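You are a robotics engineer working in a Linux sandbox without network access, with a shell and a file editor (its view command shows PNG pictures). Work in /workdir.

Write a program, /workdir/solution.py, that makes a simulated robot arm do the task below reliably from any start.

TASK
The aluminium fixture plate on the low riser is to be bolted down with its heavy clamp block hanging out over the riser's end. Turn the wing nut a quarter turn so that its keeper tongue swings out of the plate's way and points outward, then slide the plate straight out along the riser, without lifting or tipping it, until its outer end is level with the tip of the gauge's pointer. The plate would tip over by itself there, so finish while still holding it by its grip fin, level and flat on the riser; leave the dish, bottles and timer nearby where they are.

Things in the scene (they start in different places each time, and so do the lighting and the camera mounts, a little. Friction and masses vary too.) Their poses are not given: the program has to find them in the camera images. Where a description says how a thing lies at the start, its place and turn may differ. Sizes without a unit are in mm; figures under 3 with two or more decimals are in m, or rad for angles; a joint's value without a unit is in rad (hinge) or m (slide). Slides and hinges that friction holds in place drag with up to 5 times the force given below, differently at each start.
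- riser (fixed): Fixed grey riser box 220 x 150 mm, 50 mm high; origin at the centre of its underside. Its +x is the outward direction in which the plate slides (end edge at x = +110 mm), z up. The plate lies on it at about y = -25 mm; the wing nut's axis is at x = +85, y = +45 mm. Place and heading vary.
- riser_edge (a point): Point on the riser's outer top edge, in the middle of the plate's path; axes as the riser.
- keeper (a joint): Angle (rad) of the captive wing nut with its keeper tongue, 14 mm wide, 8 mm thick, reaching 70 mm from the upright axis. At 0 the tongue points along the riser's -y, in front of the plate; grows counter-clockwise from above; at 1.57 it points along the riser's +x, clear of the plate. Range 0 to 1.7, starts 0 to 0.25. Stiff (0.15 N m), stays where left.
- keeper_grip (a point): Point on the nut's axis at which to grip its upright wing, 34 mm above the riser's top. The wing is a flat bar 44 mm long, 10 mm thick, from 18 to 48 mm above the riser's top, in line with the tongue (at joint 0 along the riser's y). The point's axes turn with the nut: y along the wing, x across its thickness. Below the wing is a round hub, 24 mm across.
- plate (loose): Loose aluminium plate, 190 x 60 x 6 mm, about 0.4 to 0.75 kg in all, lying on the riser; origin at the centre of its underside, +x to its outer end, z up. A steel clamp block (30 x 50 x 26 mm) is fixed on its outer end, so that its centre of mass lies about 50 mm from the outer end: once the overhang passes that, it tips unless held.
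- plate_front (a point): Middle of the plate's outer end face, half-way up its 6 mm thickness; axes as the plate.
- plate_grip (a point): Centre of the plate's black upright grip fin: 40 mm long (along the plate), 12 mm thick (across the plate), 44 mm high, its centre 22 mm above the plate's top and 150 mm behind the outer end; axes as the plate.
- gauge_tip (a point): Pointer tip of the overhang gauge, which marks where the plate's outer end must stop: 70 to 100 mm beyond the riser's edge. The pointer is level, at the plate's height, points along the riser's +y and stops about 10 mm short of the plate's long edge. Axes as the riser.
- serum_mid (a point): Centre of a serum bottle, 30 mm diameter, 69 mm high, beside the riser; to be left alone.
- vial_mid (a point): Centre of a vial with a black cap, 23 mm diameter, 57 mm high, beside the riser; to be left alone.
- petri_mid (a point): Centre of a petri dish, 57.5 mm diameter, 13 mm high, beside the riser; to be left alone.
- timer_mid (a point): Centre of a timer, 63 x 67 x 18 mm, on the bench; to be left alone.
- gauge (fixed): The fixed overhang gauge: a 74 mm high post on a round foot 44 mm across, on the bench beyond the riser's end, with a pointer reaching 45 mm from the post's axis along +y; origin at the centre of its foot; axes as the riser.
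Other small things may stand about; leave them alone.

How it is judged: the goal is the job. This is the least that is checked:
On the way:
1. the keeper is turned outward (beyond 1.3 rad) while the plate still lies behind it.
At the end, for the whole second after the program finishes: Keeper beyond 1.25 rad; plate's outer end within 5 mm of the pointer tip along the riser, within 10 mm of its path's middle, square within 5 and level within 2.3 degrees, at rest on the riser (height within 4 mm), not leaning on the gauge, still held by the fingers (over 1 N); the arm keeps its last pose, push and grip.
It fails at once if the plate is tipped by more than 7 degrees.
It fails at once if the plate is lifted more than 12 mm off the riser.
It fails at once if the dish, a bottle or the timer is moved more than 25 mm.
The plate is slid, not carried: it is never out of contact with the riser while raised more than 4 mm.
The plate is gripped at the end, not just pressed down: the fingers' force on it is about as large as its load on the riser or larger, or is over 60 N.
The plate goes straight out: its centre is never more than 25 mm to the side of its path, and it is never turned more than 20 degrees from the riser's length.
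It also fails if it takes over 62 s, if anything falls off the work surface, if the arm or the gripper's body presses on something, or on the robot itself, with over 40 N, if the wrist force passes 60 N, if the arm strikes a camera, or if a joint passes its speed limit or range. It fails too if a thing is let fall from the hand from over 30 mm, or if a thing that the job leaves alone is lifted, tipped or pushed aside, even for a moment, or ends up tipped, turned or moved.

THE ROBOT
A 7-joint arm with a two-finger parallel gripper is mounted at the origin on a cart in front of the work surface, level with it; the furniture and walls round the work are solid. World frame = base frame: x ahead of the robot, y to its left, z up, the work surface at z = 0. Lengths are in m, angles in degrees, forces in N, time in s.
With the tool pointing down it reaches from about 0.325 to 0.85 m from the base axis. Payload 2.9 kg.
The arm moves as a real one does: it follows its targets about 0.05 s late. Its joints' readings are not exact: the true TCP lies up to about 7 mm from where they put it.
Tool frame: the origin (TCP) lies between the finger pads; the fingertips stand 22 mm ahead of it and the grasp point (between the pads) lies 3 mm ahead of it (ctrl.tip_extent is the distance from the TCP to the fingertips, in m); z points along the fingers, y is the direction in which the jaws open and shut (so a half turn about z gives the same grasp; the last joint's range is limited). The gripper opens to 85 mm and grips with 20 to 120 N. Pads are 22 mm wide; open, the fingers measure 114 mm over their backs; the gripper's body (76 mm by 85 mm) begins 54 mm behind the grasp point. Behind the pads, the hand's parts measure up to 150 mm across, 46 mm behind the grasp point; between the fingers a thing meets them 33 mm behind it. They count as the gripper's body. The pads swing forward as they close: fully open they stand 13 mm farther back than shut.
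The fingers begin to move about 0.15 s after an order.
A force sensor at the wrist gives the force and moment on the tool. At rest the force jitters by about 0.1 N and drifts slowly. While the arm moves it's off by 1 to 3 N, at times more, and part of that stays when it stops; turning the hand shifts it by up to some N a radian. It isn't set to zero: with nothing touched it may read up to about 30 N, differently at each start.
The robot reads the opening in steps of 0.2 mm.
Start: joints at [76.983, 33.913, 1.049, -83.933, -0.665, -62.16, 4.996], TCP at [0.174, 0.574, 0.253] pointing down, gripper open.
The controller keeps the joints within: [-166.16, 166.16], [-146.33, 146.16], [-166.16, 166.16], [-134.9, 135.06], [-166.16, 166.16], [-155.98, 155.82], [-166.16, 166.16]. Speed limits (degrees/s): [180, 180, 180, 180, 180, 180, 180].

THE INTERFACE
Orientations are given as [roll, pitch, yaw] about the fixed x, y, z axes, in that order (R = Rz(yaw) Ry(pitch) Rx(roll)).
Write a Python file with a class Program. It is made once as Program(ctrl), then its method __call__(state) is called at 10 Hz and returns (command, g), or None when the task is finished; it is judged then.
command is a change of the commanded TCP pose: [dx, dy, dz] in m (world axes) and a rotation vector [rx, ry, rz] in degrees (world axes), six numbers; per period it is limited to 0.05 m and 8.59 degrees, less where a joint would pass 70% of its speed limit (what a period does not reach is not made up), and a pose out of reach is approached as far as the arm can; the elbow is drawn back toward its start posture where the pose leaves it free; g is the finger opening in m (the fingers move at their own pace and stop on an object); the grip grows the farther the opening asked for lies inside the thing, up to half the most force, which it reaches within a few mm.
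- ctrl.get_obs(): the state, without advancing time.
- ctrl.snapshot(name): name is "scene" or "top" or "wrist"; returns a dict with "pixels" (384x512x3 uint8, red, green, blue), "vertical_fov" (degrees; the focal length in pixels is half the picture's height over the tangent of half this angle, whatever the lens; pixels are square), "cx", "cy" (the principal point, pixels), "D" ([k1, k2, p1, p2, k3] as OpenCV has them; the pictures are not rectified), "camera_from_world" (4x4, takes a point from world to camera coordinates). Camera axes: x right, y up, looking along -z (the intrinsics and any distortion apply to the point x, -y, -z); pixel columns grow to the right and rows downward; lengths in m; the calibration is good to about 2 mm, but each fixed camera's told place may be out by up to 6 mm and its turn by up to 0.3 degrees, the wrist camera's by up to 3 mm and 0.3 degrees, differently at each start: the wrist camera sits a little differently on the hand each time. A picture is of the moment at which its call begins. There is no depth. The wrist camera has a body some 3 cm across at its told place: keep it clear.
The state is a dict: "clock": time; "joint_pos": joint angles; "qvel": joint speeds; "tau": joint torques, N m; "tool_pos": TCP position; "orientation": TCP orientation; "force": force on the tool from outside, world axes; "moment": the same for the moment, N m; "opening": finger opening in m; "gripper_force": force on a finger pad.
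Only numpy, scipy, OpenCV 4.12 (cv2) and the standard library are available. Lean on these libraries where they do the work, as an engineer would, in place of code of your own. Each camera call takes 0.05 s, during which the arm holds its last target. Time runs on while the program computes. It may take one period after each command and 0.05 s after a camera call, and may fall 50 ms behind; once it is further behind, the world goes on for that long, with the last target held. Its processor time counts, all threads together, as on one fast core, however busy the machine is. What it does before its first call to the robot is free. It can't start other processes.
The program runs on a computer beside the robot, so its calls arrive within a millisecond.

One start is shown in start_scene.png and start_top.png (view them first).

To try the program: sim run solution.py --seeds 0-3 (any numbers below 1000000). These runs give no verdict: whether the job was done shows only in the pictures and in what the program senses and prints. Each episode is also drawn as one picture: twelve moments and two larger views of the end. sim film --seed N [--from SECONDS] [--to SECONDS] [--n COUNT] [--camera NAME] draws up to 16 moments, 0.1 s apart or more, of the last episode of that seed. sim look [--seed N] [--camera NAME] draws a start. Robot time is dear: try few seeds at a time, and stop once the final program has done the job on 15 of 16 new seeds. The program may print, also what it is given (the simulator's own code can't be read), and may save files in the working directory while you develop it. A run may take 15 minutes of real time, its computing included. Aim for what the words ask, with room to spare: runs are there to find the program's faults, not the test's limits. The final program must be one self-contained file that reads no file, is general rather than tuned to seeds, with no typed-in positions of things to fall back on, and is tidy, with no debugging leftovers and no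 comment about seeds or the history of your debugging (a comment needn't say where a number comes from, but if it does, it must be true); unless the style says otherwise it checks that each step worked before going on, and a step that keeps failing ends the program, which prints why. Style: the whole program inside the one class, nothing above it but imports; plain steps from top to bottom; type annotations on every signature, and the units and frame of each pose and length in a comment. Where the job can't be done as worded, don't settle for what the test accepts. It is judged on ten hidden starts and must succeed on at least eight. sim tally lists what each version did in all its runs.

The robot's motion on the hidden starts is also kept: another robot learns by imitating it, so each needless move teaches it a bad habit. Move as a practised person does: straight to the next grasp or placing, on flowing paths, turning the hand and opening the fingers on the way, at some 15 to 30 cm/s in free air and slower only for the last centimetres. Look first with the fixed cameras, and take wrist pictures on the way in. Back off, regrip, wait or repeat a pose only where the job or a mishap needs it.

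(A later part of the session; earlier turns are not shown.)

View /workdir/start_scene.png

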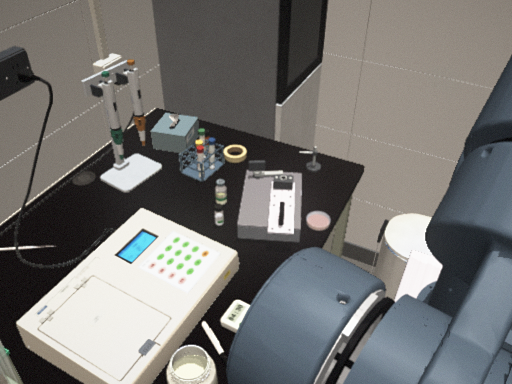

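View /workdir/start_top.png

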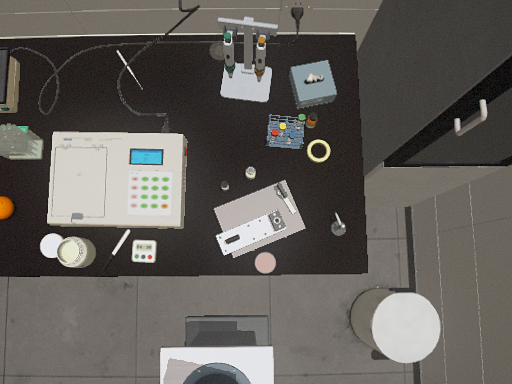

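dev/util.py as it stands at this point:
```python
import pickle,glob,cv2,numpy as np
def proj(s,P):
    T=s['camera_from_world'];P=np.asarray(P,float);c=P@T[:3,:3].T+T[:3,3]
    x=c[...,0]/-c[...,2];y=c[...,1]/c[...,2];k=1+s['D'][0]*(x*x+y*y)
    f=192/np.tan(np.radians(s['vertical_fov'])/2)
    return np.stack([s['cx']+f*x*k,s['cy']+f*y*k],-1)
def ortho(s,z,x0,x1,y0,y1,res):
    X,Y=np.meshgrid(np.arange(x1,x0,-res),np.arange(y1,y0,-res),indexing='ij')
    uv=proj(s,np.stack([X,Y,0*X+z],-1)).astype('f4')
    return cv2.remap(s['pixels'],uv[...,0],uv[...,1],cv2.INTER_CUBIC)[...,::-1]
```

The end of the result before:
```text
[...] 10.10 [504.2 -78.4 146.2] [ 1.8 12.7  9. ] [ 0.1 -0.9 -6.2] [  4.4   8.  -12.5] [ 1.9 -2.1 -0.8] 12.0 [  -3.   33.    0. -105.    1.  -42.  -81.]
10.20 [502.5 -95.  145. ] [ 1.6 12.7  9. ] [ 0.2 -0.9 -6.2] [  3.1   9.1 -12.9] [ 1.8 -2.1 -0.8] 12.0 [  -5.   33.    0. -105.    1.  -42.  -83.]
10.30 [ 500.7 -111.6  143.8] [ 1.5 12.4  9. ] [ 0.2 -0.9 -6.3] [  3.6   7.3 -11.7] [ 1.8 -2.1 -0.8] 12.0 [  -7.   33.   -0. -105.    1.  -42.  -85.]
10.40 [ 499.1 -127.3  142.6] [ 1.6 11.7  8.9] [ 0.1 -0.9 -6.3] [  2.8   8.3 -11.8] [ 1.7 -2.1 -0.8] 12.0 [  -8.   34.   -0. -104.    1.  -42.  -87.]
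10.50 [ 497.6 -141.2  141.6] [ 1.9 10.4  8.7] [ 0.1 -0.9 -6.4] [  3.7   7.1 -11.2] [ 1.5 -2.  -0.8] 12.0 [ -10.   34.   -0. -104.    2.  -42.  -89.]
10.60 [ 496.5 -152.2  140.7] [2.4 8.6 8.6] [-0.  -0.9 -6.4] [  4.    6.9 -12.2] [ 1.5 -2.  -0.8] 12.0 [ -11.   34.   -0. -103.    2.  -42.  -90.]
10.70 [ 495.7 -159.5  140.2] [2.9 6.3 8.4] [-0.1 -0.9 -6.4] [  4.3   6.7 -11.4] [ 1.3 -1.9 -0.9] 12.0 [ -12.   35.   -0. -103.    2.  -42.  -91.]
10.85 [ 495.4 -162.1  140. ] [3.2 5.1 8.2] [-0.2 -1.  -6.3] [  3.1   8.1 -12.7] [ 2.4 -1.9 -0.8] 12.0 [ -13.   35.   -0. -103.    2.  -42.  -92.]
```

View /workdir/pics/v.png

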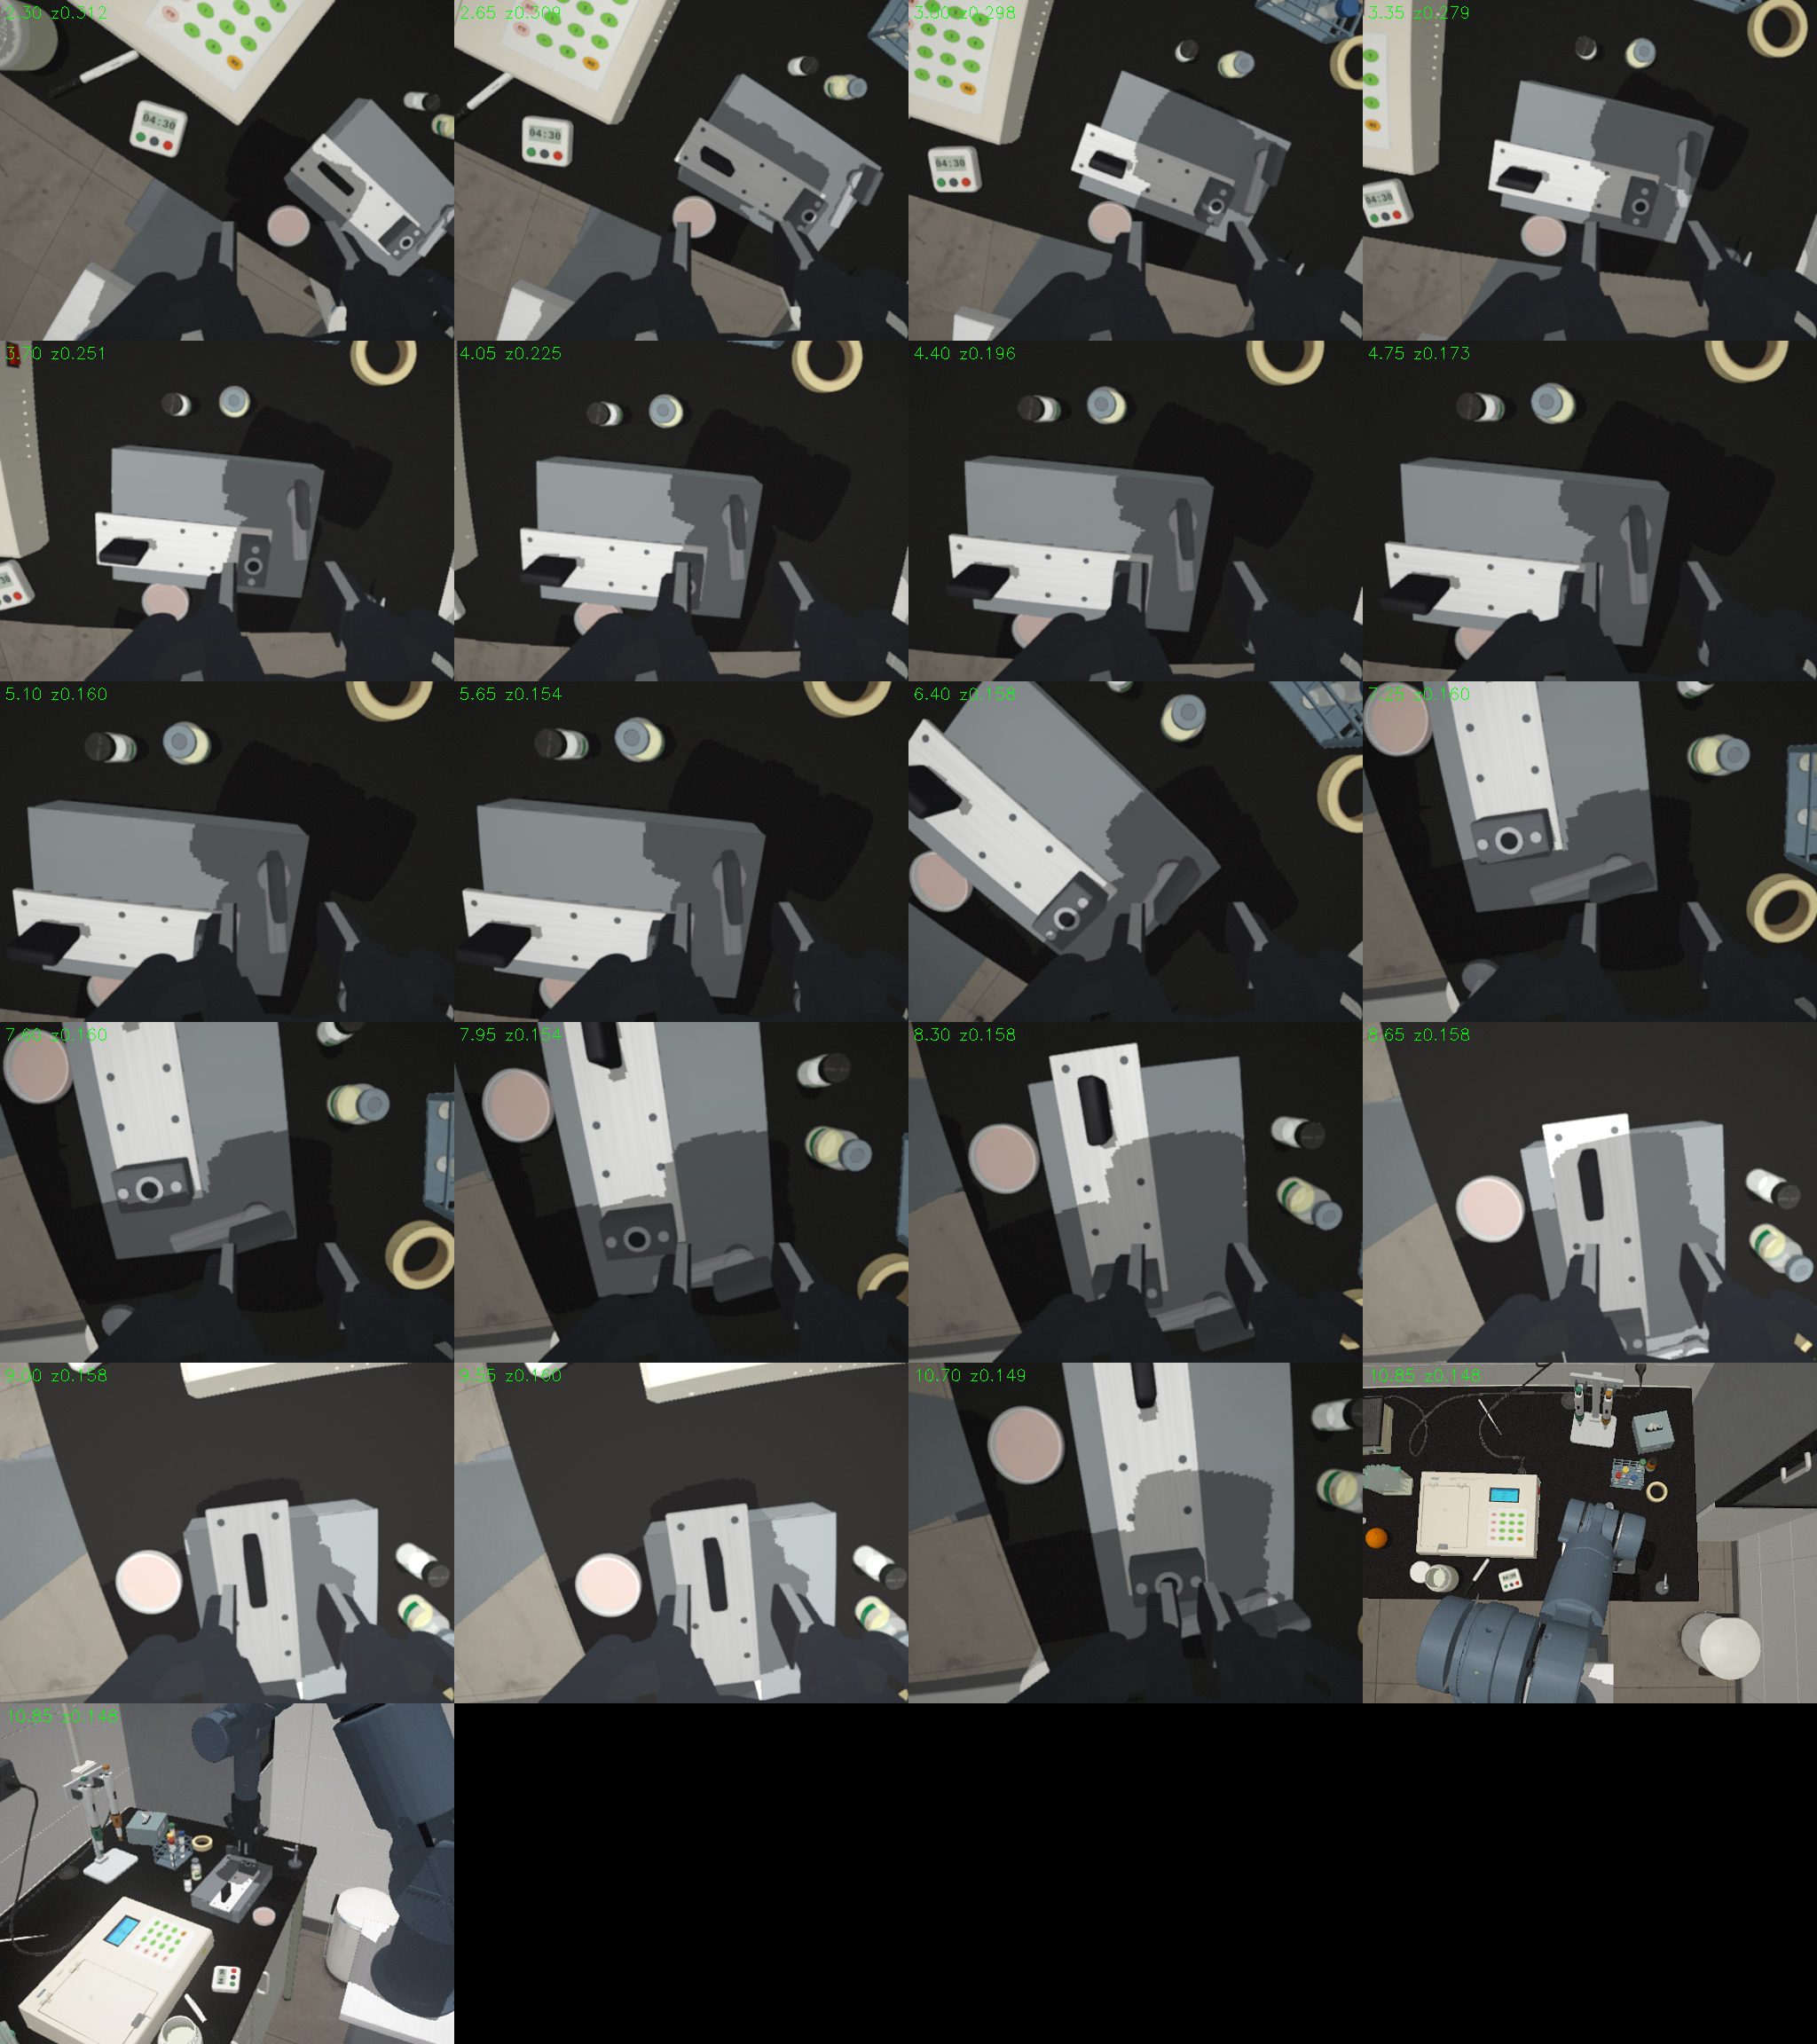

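```bash
cd /workdir; cat > dev/v2.py <<'E'
from util import *
import sys
np.set_printoptions(suppress=True,precision=2,linewidth=220)
for f in ('data/f000.pkl','data/f001.pkl'):
  log,shots,top=pickle.load(open(f,'rb'))
  off=np.array([.174,.574,.253])-log[0][0]['tool_pos']
  for i in list(range(1,6))+list(range(42,len(log))):
    s=log[i][0];p,e=log[i-1][1:]
    print(f"{s['clock']:.2f}",((s['tool_pos']-p-off)*1e3).round(1),s['qvel'].round(1),s['tau'].round(1))
E
python3 dev/v2.py
```

```text
0.40 [-3.9 -1.3 -8.3] [ 0.  -0.2 -0.   0.1 -0.   0.   0. ] [ -16.1 -130.2  -16.7   13.2   -0.6    1.4   -0.6]
0.50 [-8.5  4.1 -8.7] [-2.3 -5.5 -3.1 -7.1  0.2 -0.5 -4.1] [ -34.  -164.1  -30.6   -1.     4.2    6.5   -0.8]
0.60 [-8.2  5.7 -6.2] [ -7.6 -11.4  -8.5 -13.5   5.    6.8  -6.6] [ -30.9 -148.5  -25.5    1.4    4.2    7.3   -0.8]
0.70 [-7.2  7.7 -3.1] [ -9.9 -13.8  -9.  -16.5   5.2   5.6  -9.1] [ -29.8 -133.1  -23.9    1.5    4.3    7.    -0.9]
0.80 [-7.3  9.4 -1.1] [-12.3 -13.8 -10.  -18.6   5.6   5.7 -11.4] [ -30.4 -126.1  -24.4    1.4    4.2    7.    -0.9]
4.90 [-0.4  0.5  2.4] [-1.6 -0.1  2.8 -1.4 -2.6  5.9  1.7] [-26.4 -43.2   6.    2.8  -7.8   8.5   0.8]
5.00 [0.2 0.1 2.3] [-2.3  2.   4.  -3.7 -2.1  4.7  1.9] [-23.  -43.3   3.7   3.9  -7.3   6.7   0.8]
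5.10 [-0.3  0.5  1.1] [-1.9  1.   3.4 -2.3 -2.5  2.9  2. ] [-23.7 -50.7   3.2   5.2  -7.5   7.1   0.8]
5.25 [-0.3  0.3  0.4] [-1.3 -0.6  2.3 -0.6 -2.7  1.3  1.9] [-25.5 -60.4   5.7   3.4  -7.8   7.4   0.8]
5.35 [-0.6  0.2 -1.1] [-1.7  0.3  3.2 -1.7 -2.4  0.4  2. ] [-23.1 -79.1   3.7   4.3  -7.4   6.8   0.8]
5.45 [-1.   0.5 -2. ] [-1.6  0.   2.7 -1.  -2.5  0.5  1.9] [ -23.8 -100.6    3.7    4.5   -7.4    7.     0.8]
5.55 [-1.4  0.5 -3.2] [-1.5 -0.1  2.6 -1.2 -2.3  0.4  1.9] [ -23.3 -126.     3.9    4.4   -7.4    7.     0.8]
5.65 [-1.8  0.6 -4.1] [-1.5 -0.3  2.7 -1.3 -2.2  0.5  1.8] [ -23.4 -146.3    4.     4.3   -7.4    6.9    0.8]
5.80 [-1.1  0.5 -2.3] [ -2.9  -3.2   5.   -1.7  -5.    0.9 -10.5] [ -28.3 -142.4    7.9    2.5   -8.1    7.1   -0.8]
5.90 [-0.5  0.4 -1.1] [ -6.6  -4.6  10.8  -4.2  -9.    1.3 -26.4] [ -28.9 -138.8    8.2    2.6   -8.     7.1   -1. ]
6.00 [-0.4  0.5 -0.7] [ -9.6  -5.1  15.1  -5.8 -12.3   1.5 -43. ] [ -29.6 -139.1    8.9    2.5   -8.2    7.1   -1.1]
6.10 [-0.4  0.4 -0.6] [-11.9  -5.9  18.4  -6.9 -14.8   1.4 -56.9] [ -29.8 -139.6    9.8    2.6   -8.2    7.    -1.1]
6.20 [-0.5  0.3 -0.5] [-13.8  -6.4  20.9  -7.7 -16.5   1.  -68.2] [ -30.  -137.9   10.5    2.6   -8.2    7.    -1.2]
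6.30 [-0.5  0.1 -0.3] [-14.2  -6.2  21.3  -7.8 -16.4   0.6 -72.8] [ -28.5 -134.3   10.3    3.    -8.     6.9   -1.2]
6.40 [-0.5 -0.  -0.1] [-13.8  -5.5  20.5  -7.3 -15.6   0.  -73.5] [ -27.8 -132.2   10.4    3.2   -7.9    6.9   -1.2]
6.55 [-0.1  0.1  0.4] [-11.2  -3.3  17.7  -5.1 -14.6   0.4 -69.7] [ -42.1 -142.8   21.8   -0.7   -9.8    6.4   -1.3]
6.65 [-0.4 -0.5 -0.4] [-13.1  -4.5  19.9  -7.  -14.1   0.1 -74.1] [ -25.4 -135.9   11.1    3.9   -7.6    5.2   -1.2]
6.75 [ 0.5 -0.2 -0.1] [-12.7  -4.   18.3  -6.1 -13.6  -0.1 -74.5] [ -28.2 -130.1   11.3    3.3   -8.     3.4   -1.2]
6.85 [ 1.1 -0.7  0.1] [-11.9  -3.5  17.6  -5.9 -13.    0.1 -74.7] [ -26.7 -130.    12.6    3.2   -7.8    1.2   -1.2]
6.95 [ 1.2 -1.2  0.3] [ 1.2 -0.5 -0.8 -0.2 -0.8 -0.3 -9.6] [   5.2 -111.6  -14.9   13.4   -2.2   -0.4   -0.8]
7.05 [ 1.1 -1.   0.5] [ 0.9  0.2 -5.8 -0.5  1.5 -0.3 -3.3] [ 23.9 -92.2 -25.7  26.9   5.9  -3.6  -0.8]
7.15 [-1.7 -2.9  0.7] [ 3.7 -0.2 -5.7  0.1  5.  -0.3 -2.8] [ 29.3 -71.3 -16.1  40.8   4.3  -6.9  -0.8]
7.25 [-0.7 -1.9  2. ] [ 4.  -0.3 -4.   3.6  3.5 -3.1 -2.6] [ 24.  -46.3 -19.5  37.9   4.3  -7.3  -0.8]
7.40 [ 0.9 -0.8  3.7] [ 2.8  1.7 -3.4  1.9  3.2 -0.6 -2.3] [ 25.3 -29.7 -21.6  37.    4.8  -7.   -0.8]
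7.50 [ 0.6 -1.9  2.1] [ 4.8  1.8 -4.8 -0.8  3.7 -0.3 -0.8] [ 28.5 -47.3 -19.2  32.9   4.5  -6.   -0.8]
7.60 [ 1.8 -4.8  1.5] [ 8.9 -0.8 -5.4 -0.1  4.2 -0.2  0. ] [ 34.  -72.7 -19.1   3.5   4.6  -0.3   0.2]
7.75 [ 1.6 -6.1 -0.6] [  9.2   0.1  -7.2 -11.8   4.4   4.3   5.5] [  43.4 -138.1  -23.    -7.2    5.6    9.1    0.8]
7.85 [-0.8 -6.1 -5.2] [ 16.4  -5.2  -6.  -14.9   5.8   9.4   7.8] [  34.2 -162.6  -20.1    2.     4.3    7.     0.9]
7.95 [-0.  -6.3 -3.9] [ 18.6  -9.1  -6.7 -13.7   5.3   8.4   9.5] [  32.6 -138.   -21.     1.     4.7    7.2    0.9]
8.10 [ 2.6 -9.4  0.1] [ 13.3  -4.7  -9.8 -13.2   4.3   8.   10.8] [  56.  -137.6  -22.7  -11.6    6.1    7.6    0.9]
8.20 [ 2.3 -9.2 -0.2] [ 22.7  -7.1  -5.6 -15.4   6.1   8.1  12.7] [  31.3 -132.1  -20.6    0.6    4.3    7.2    0.9]
8.30 [ 1.9 -8.7 -0.2] [ 22.5  -6.7  -6.4 -13.3   5.    7.8  13.7] [  32.6 -125.3  -21.2    1.2    4.6    7.4    0.9]
8.45 [  3.1 -10.9   0.7] [ 15.   -2.5  -9.5 -11.4   3.4   6.5  13.3] [  60.7 -135.8  -21.6  -10.3    6.1    7.5    0.9]
8.55 [ 2.5 -8.9  0.1] [ 22.6  -5.4  -4.5 -11.5   5.2   6.3  13.9] [  26.8 -126.5  -22.2    1.8    4.1    7.1    0.9]
8.65 [ 1.8 -7.6  0.1] [20.5 -4.6 -5.1 -8.4  3.9  5.2 12.9] [  28.8 -118.   -21.4    2.5    4.5    7.3    0.9]
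8.80 [ 2.4 -8.3  0.8] [11.8 -0.8 -7.3 -6.7  2.6  3.7 10.6] [  53.  -125.   -21.1   -5.9    5.8    7.3    0.9]
8.90 [ 1.4 -4.8  0.2] [15.5 -2.4 -2.9 -5.6  3.8  3.2  8.6] [  21.1 -119.3  -22.6    3.2    4.     6.9    0.9]
9.00 [ 0.3 -1.9  0.1] [10.5 -1.6 -3.3 -2.   2.5  1.8  5.1] [  20.3 -113.1  -22.4    4.3    4.4    7.1    0.8]
9.15 [ 0.2 -0.8  0.5] [ 2.   0.4 -3.6 -0.9  1.9  0.1  0.6] [  29.4 -106.8  -22.7    3.9    5.     6.9    0.8]
9.25 [-0.3  0.4  1. ] [ 1.8 -0.2 -2.2  0.3  2.   0.1 -0. ] [ 19.5 -92.9 -21.6   9.9   4.3   6.7   0.1]
9.35 [-1.4 -0.3  0.9] [ 1.5 -0.  -2.4  0.3  1.8  0.2 -3.3] [ 25.  -77.7 -20.5  17.4   4.5   6.1  -0.8]
9.45 [-1.8 -0.2  1.3] [ 1.6  0.3 -2.1 -0.   1.8 -0.  -2.1] [ 23.5 -59.5 -20.9  26.7   4.5   5.3  -0.8]
9.55 [-2.5 -0.1  1.4] [ 1.7 -0.2 -2.1  0.1  1.7  0.1 -1.8] [ 23.6 -38.5 -21.2  37.8   4.5   4.4  -0.8]
9.70 [-0.3  2.4  2.6] [-0.1  0.9 -1.9  2.1  1.7 -0.  -4.4] [  4.6 -20.4 -23.   33.8   4.7   3.5  -0.8]
9.80 [0.6 7.9 2.2] [-3.4  2.3 -1.3  0.8  2.   0.1 -9.5] [-38.2 -27.2 -22.7  33.4   4.4   3.7  -0.9]
9.90 [ 0.4 10.5  1.3] [-12.5   2.4  -2.5   0.4   1.4   0.1 -13.8] [-37.7 -30.7 -23.9  34.1   4.3   4.9  -0.9]
10.00 [-0.2  9.7  0.8] [-16.4   2.   -2.1   0.9   1.5   0.1 -16.8] [-33.1 -31.1 -21.6  34.6   4.4   6.6  -0.9]
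10.10 [-0.6  9.   0.8] [-17.8   2.1  -1.5   1.4   1.3   0.1 -18.7] [-30.1 -29.8 -21.3  34.6   4.5   7.9  -0.9]
10.20 [-0.9  9.   0.8] [-18.3   2.5  -1.    2.1   0.9   0.1 -19.6] [-30.9 -28.7 -21.4  35.    4.4   8.3  -0.9]
10.30 [-0.9  8.7  0.8] [-18.4   2.9  -0.8   2.9   0.7   0.1 -19.4] [-29.8 -29.2 -21.1  35.1   4.4   8.   -0.9]
10.40 [-0.8  7.9  0.7] [-17.3   3.2  -0.6   3.4   0.5   0.1 -18.2] [-28.  -30.4 -20.9  35.1   4.5   7.   -0.9]
10.50 [-0.5  6.6  0.5] [-15.3   3.1  -0.4   3.7   0.4  -0.  -16. ] [-25.9 -32.2 -20.6  35.1   4.5   5.8  -0.9]
10.60 [0.  4.8 0.4] [-12.    2.7  -0.4   3.5   0.5  -0.1 -12.9] [-22.8 -34.5 -20.6  34.4   4.6   4.2  -0.9]
10.70 [0.4 2.6 0.2] [-7.4  1.9 -0.7  2.5  0.7 -0.2 -8.9] [-19.4 -36.7 -20.5  33.8   4.6   2.   -0.9]
10.85 [0.7 1.3 0.1] [ 0.5 -0.2  0.5  1.1  1.4  0.3 -3.6] [-25.4 -33.5 -22.1  35.9   4.5  -0.6  -0.8]
0.39 [-3.9 -1.4 -8.3] [-0.1 -0.2 -0.1  0.1 -0.   0.1 -0. ] [ -16.6 -130.1  -15.9   13.4   -0.8    1.4   -0.8]
0.49 [-8.5  4.  -8.7] [-2.3 -5.5 -2.5 -6.9  0.2 -0.4 -5.2] [ -33.9 -163.8  -30.3   -0.9    3.6    6.3   -0.8]
0.59 [-8.2  5.6 -6.2] [ -7.8 -11.5  -7.9 -13.4   4.7   6.5  -8.3] [ -31.2 -148.5  -25.4    1.5    4.2    7.4   -0.9]
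0.69 [-7.2  7.5 -3.1] [-10.2 -13.7  -8.2 -16.2   4.7   5.4 -11.5] [ -30.  -133.   -23.6    1.6    4.3    7.    -0.9]
0.79 [-7.3  9.2 -1.1] [-12.8 -13.7  -9.  -18.3   5.2   5.8 -14.5] [ -30.9 -126.3  -24.2    1.5    4.2    7.1   -0.9]
4.89 [-0.5  0.5  2.3] [-1.  -0.1  2.1 -1.2 -2.6  5.3  1.5] [-25.  -53.9   6.1   5.4  -8.    8.4   0.8]
4.99 [0.4 0.1 2.5] [-1.7  2.1  3.1 -3.6 -2.   4.3  1.6] [-23.3 -51.6   4.7   5.4  -7.4   6.7   0.8]
5.09 [-0.3  0.5  1.1] [-1.4  0.9  2.7 -2.2 -2.3  2.6  1.6] [-23.4 -60.3   4.2   7.5  -7.7   7.1   0.8]
5.24 [-0.3  0.3  0.4] [-1.  -0.7  2.  -0.4 -2.4  1.   1.5] [-24.7 -66.9   6.2   5.8  -7.9   7.3   0.8]
5.34 [-0.4  0.2 -0.8] [-1.5  0.4  2.8 -1.6 -2.   0.3  1.5] [-23.3 -81.2   4.7   6.1  -7.5   6.7   0.8]
5.44 [-0.9  0.5 -1.8] [-1.2 -0.2  2.4 -0.9 -2.2  0.3  1.5] [-23.5 -97.9   4.5   6.8  -7.6   7.1   0.8]
5.54 [-1.1  0.4 -2.7] [-1.3  0.1  2.3 -1.1 -2.   0.3  1.4] [ -23.3 -117.2    4.8    6.3   -7.5    6.9    0.8]
5.64 [-1.4  0.5 -3.5] [-1.1 -0.   2.2 -0.9 -2.   0.4  1.3] [ -23.3 -140.1    4.9    6.4   -7.5    7.     0.8]
5.79 [-1.7  0.7 -4.2] [ -2.4  -2.    4.7  -1.8  -4.3   0.4 -11. ] [ -27.1 -160.3    8.     5.4   -8.2    7.    -0.8]
5.89 [-1.   0.6 -2.7] [ -5.5  -4.1   9.9  -3.5  -8.3   0.6 -27.5] [ -28.3 -150.1    8.7    4.8   -8.1    7.    -1. ]
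5.99 [-0.7  0.5 -1.7] [ -8.1  -4.2  14.   -5.2 -11.3   0.5 -44.4] [ -28.7 -147.3    9.6    4.5   -8.2    7.    -1.1]
6.09 [-0.7  0.4 -1.6] [-10.   -4.6  17.3  -6.2 -13.8   0.2 -58.7] [ -28.8 -149.    10.3    4.7   -8.3    6.9   -1.1]
6.19 [-0.7  0.3 -1.5] [-11.6  -4.9  19.6  -6.9 -15.6   0.1 -70.2] [ -28.9 -148.4   11.     4.7   -8.3    6.7   -1.2]
6.29 [-0.5  0.2 -1.4] [-11.9  -4.8  19.9  -6.9 -15.7   0.  -74.6] [ -27.5 -145.6   10.8    5.    -8.2    5.8   -1.2]
6.39 [-0.  -0.1 -1.2] [-11.5  -4.2  19.2  -6.6 -15.    0.1 -75.1] [ -26.9 -143.9   11.     5.1   -8.1    4.1   -1.2]
6.54 [ 0.9 -0.1 -0.7] [ -8.9  -2.6  16.5  -4.7 -14.2   0.3 -71.2] [ -38.6 -152.1   22.1    1.6   -9.8    1.9   -1.3]
6.64 [ 1.3 -0.5 -1.5] [-11.1  -3.3  18.5  -6.4 -13.9   0.  -75.5] [ -25.3 -146.5   11.4    5.6   -7.8   -0.7   -1.2]
6.74 [ 2.5 -0.2 -1.2] [-10.3  -3.1  17.1  -5.7 -13.3  -0.1 -75.8] [ -27.1 -142.6   12.1    5.1   -8.1   -3.7   -1.2]
6.84 [ 3.5 -0.6 -1. ] [ -9.9  -2.6  16.3  -5.5 -12.8  -0.  -76. ] [ -25.9 -142.3   13.2    5.    -8.    -7.    -1.2]
6.94 [ 3.8 -1.1 -0.9] [ 0.8 -0.3 -0.7 -0.  -1.1 -1.4 -9.5] [   3.4 -128.2  -14.    15.3   -2.3   -8.6   -0.8]
7.04 [ 1.5 -0.7 -0.8] [ 0.8  0.2 -5.5  0.   2.  -3.2 -3.1] [  22.7 -116.5  -24.6   29.3    5.7   -6.6   -0.8]
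7.14 [-2.5 -3.4 -0.8] [ 3.1 -0.  -6.   0.5  5.  -1.8 -2.6] [  30.9 -103.1  -14.8   43.     4.2   -6.8   -0.8]
7.24 [-1.8 -2.1  0.6] [ 4.  -0.4 -3.9  3.9  3.6 -0.8 -2.4] [ 24.1 -86.3 -18.3  40.    4.2  -6.8  -0.8]
7.39 [ 0.3 -0.6  2.7] [ 2.5  0.4 -3.6  1.5  3.3 -0.8 -2.1] [ 25.1 -59.8 -21.2  39.3   4.6  -7.   -0.8]
7.49 [ 1.3 -1.8  3.5] [ 4.1 -0.3 -5.4 -0.5  4.  -0.3 -1.3] [ 26.9 -66.3 -18.7  29.5   4.4  -4.3  -0.8]
7.59 [ 3.8 -4.3  2.8] [ 6.6 -0.7 -6.6 -4.4  5.4  0.2  0. ] [  30.9 -126.8  -19.6   -7.1    4.7    6.4   -0.7]
7.74 [ 2.6 -4.3 -3.8] [  6.6  -4.2  -8.4 -17.4   6.6  11.5  -0. ] [  38.4 -187.2  -25.6   -7.2    5.6    7.6    0.5]
7.84 [ 2.3 -5.2 -4.6] [ 12.7 -11.7  -8.9 -21.5   7.9  11.6   3.4] [  31.9 -162.9  -19.3    1.7    4.4    7.3    0.8]
7.94 [ 3.7 -5.6 -2.4] [ 13.6 -12.   -9.4 -22.5   8.   13.4   4.5] [  30.  -143.1  -21.    -1.5    4.7    7.7    0.8]
8.09 [ 6.5 -7.5  0. ] [  9.6  -7.4 -11.4 -22.    7.2  13.3   5.3] [  47.2 -165.3  -26.7  -18.5    6.5    8.3    0.9]
8.19 [ 5.7 -7.7 -1.5] [ 18.3 -12.6  -8.8 -26.7   9.   13.8   6.4] [  31.6 -151.8  -19.8    0.1    4.4    7.5    0.8]
8.29 [ 5.4 -7.  -0.9] [ 17.6 -12.1  -9.3 -23.9   7.7  13.8   7.1] [  30.  -135.6  -21.6    0.1    4.6    7.7    0.9]
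8.44 [ 7.8 -8.6  1. ] [ 11.5  -6.  -11.1 -20.4   6.3  12.2   7.1] [  52.  -155.4  -25.7  -19.     6.5    8.1    0.9]
8.54 [ 6.2 -7.3 -0.4] [ 19.2 -10.6  -7.2 -22.4   7.7  11.5   7.6] [  27.7 -139.5  -21.     1.6    4.2    7.3    0.9]
8.64 [ 5.  -6.  -0.1] [ 16.8  -9.1  -7.4 -17.3   5.9  10.1   7.1] [  27.8 -123.3  -21.4    2.2    4.5    7.5    0.9]
8.79 [ 6.2 -6.5  1.2] [  9.7  -3.1  -8.5 -13.1   4.5   8.    6.1] [  47.8 -138.1  -24.2  -13.1    6.2    7.8    0.9]
8.89 [ 3.4 -3.8 -0.1] [ 13.8  -5.7  -4.9 -13.    5.3   6.3   4.9] [  22.2 -126.4  -21.4    4.2    3.9    7.     0.8]
8.99 [ 1.1 -1.5  0.1] [ 9.2 -3.9 -4.5 -5.7  3.4  3.9  2.6] [  20.8 -112.3  -21.4    6.2    4.3    7.2    0.8]
9.14 [ 1.1 -0.5  1. ] [ 2.   0.6 -3.6 -1.1  2.3  0.8 -0. ] [  28.7 -109.8  -23.     1.4    5.1    7.     0.7]
9.24 [0.6 0.5 1.4] [ 2.  -0.5 -2.6  0.4  2.   0.1  0. ] [ 20.3 -93.  -21.1   6.6   4.2   6.7  -0.2]
9.34 [-0.6 -0.1  1.2] [ 1.5  0.1 -2.5  0.2  2.   0.1 -2. ] [ 24.9 -76.7 -20.4  13.1   4.5   6.1  -0.8]
9.44 [-1.1 -0.1  1.7] [ 1.8  0.2 -2.4  0.   1.9  0.1 -2.1] [ 23.5 -58.  -20.7  21.5   4.5   5.4  -0.8]
9.54 [-1.9  0.   1.7] [ 1.8 -0.2 -2.3  0.2  1.8  0.1 -1.9] [ 23.7 -36.2 -21.   31.9   4.4   4.5  -0.8]
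9.69 [-2.   2.3  2.1] [-0.3  2.3 -1.5  4.3  1.3  0.3 -4. ] [  5.2 -19.6 -22.2  38.6   4.5   2.3  -0.8]
9.79 [-0.6  7.8  2. ] [-3.2  4.5 -0.2  6.8  0.9  0.4 -8.1] [-38.2 -23.2 -21.2  37.8   4.2  -2.2  -0.9]
9.89 [ 1.  10.6  1.2] [-12.3   6.1  -0.8   8.8  -0.3  -1.6 -11.4] [-38.2 -27.2 -23.3  38.1   4.1  -8.8  -0.9]
9.99 [-0.8  9.7  0.7] [-15.9   6.6  -0.1  10.4  -0.1  -6.5 -13.5] [-32.8 -29.8 -20.7  38.8   3.3  -6.7  -0.9]
10.09 [-1.9  8.7  0.4] [-17.3   7.    0.1  12.1  -0.   -5.5 -14.7] [-31.  -31.  -15.9  39.1   0.9  -7.2  -0.9]
10.19 [-2.8  7.4  0.5] [-17.6   7.5   0.1  13.2  -0.   -6.3 -14.9] [-29.5 -31.9  -6.   38.9  -3.3  -7.2  -0.9]
10.29 [-3.6  5.9  0.5] [-16.9   7.8   0.2  13.7  -1.1  -6.7 -14.3] [-28.2 -34.2   8.9  38.9  -8.7  -7.3  -0.9]
10.39 [-3.8  4.   0.7] [-15.3   7.5   3.2  13.6  -3.3  -6.4 -13. ] [-25.  -37.1   9.9  38.6  -6.8  -7.2  -0.9]
10.49 [-2.9  4.6  0.3] [-12.8   6.9   2.8  12.3  -2.1  -6.1 -11.2] [-25.4 -41.3   6.8  37.8  -7.3  -7.3  -0.9]
10.59 [-2.2  3.7  0.1] [-10.    5.6   1.5  10.   -1.7  -5.1  -8.8] [-22.4 -45.5   7.3  36.8  -7.1  -7.2  -0.9]
10.69 [-1.6  2.  -0.1] [-6.1  3.7  0.6  6.6 -0.8 -3.6 -6. ] [-19.5 -49.6   7.5  35.4  -7.   -7.1  -0.8]
10.84 [-1.   1.3 -0.2] [ 0.9 -0.1  1.   1.8  0.1 -1.  -2.4] [-23.9 -43.3   5.7  39.9  -6.5  -7.   -0.8]
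```

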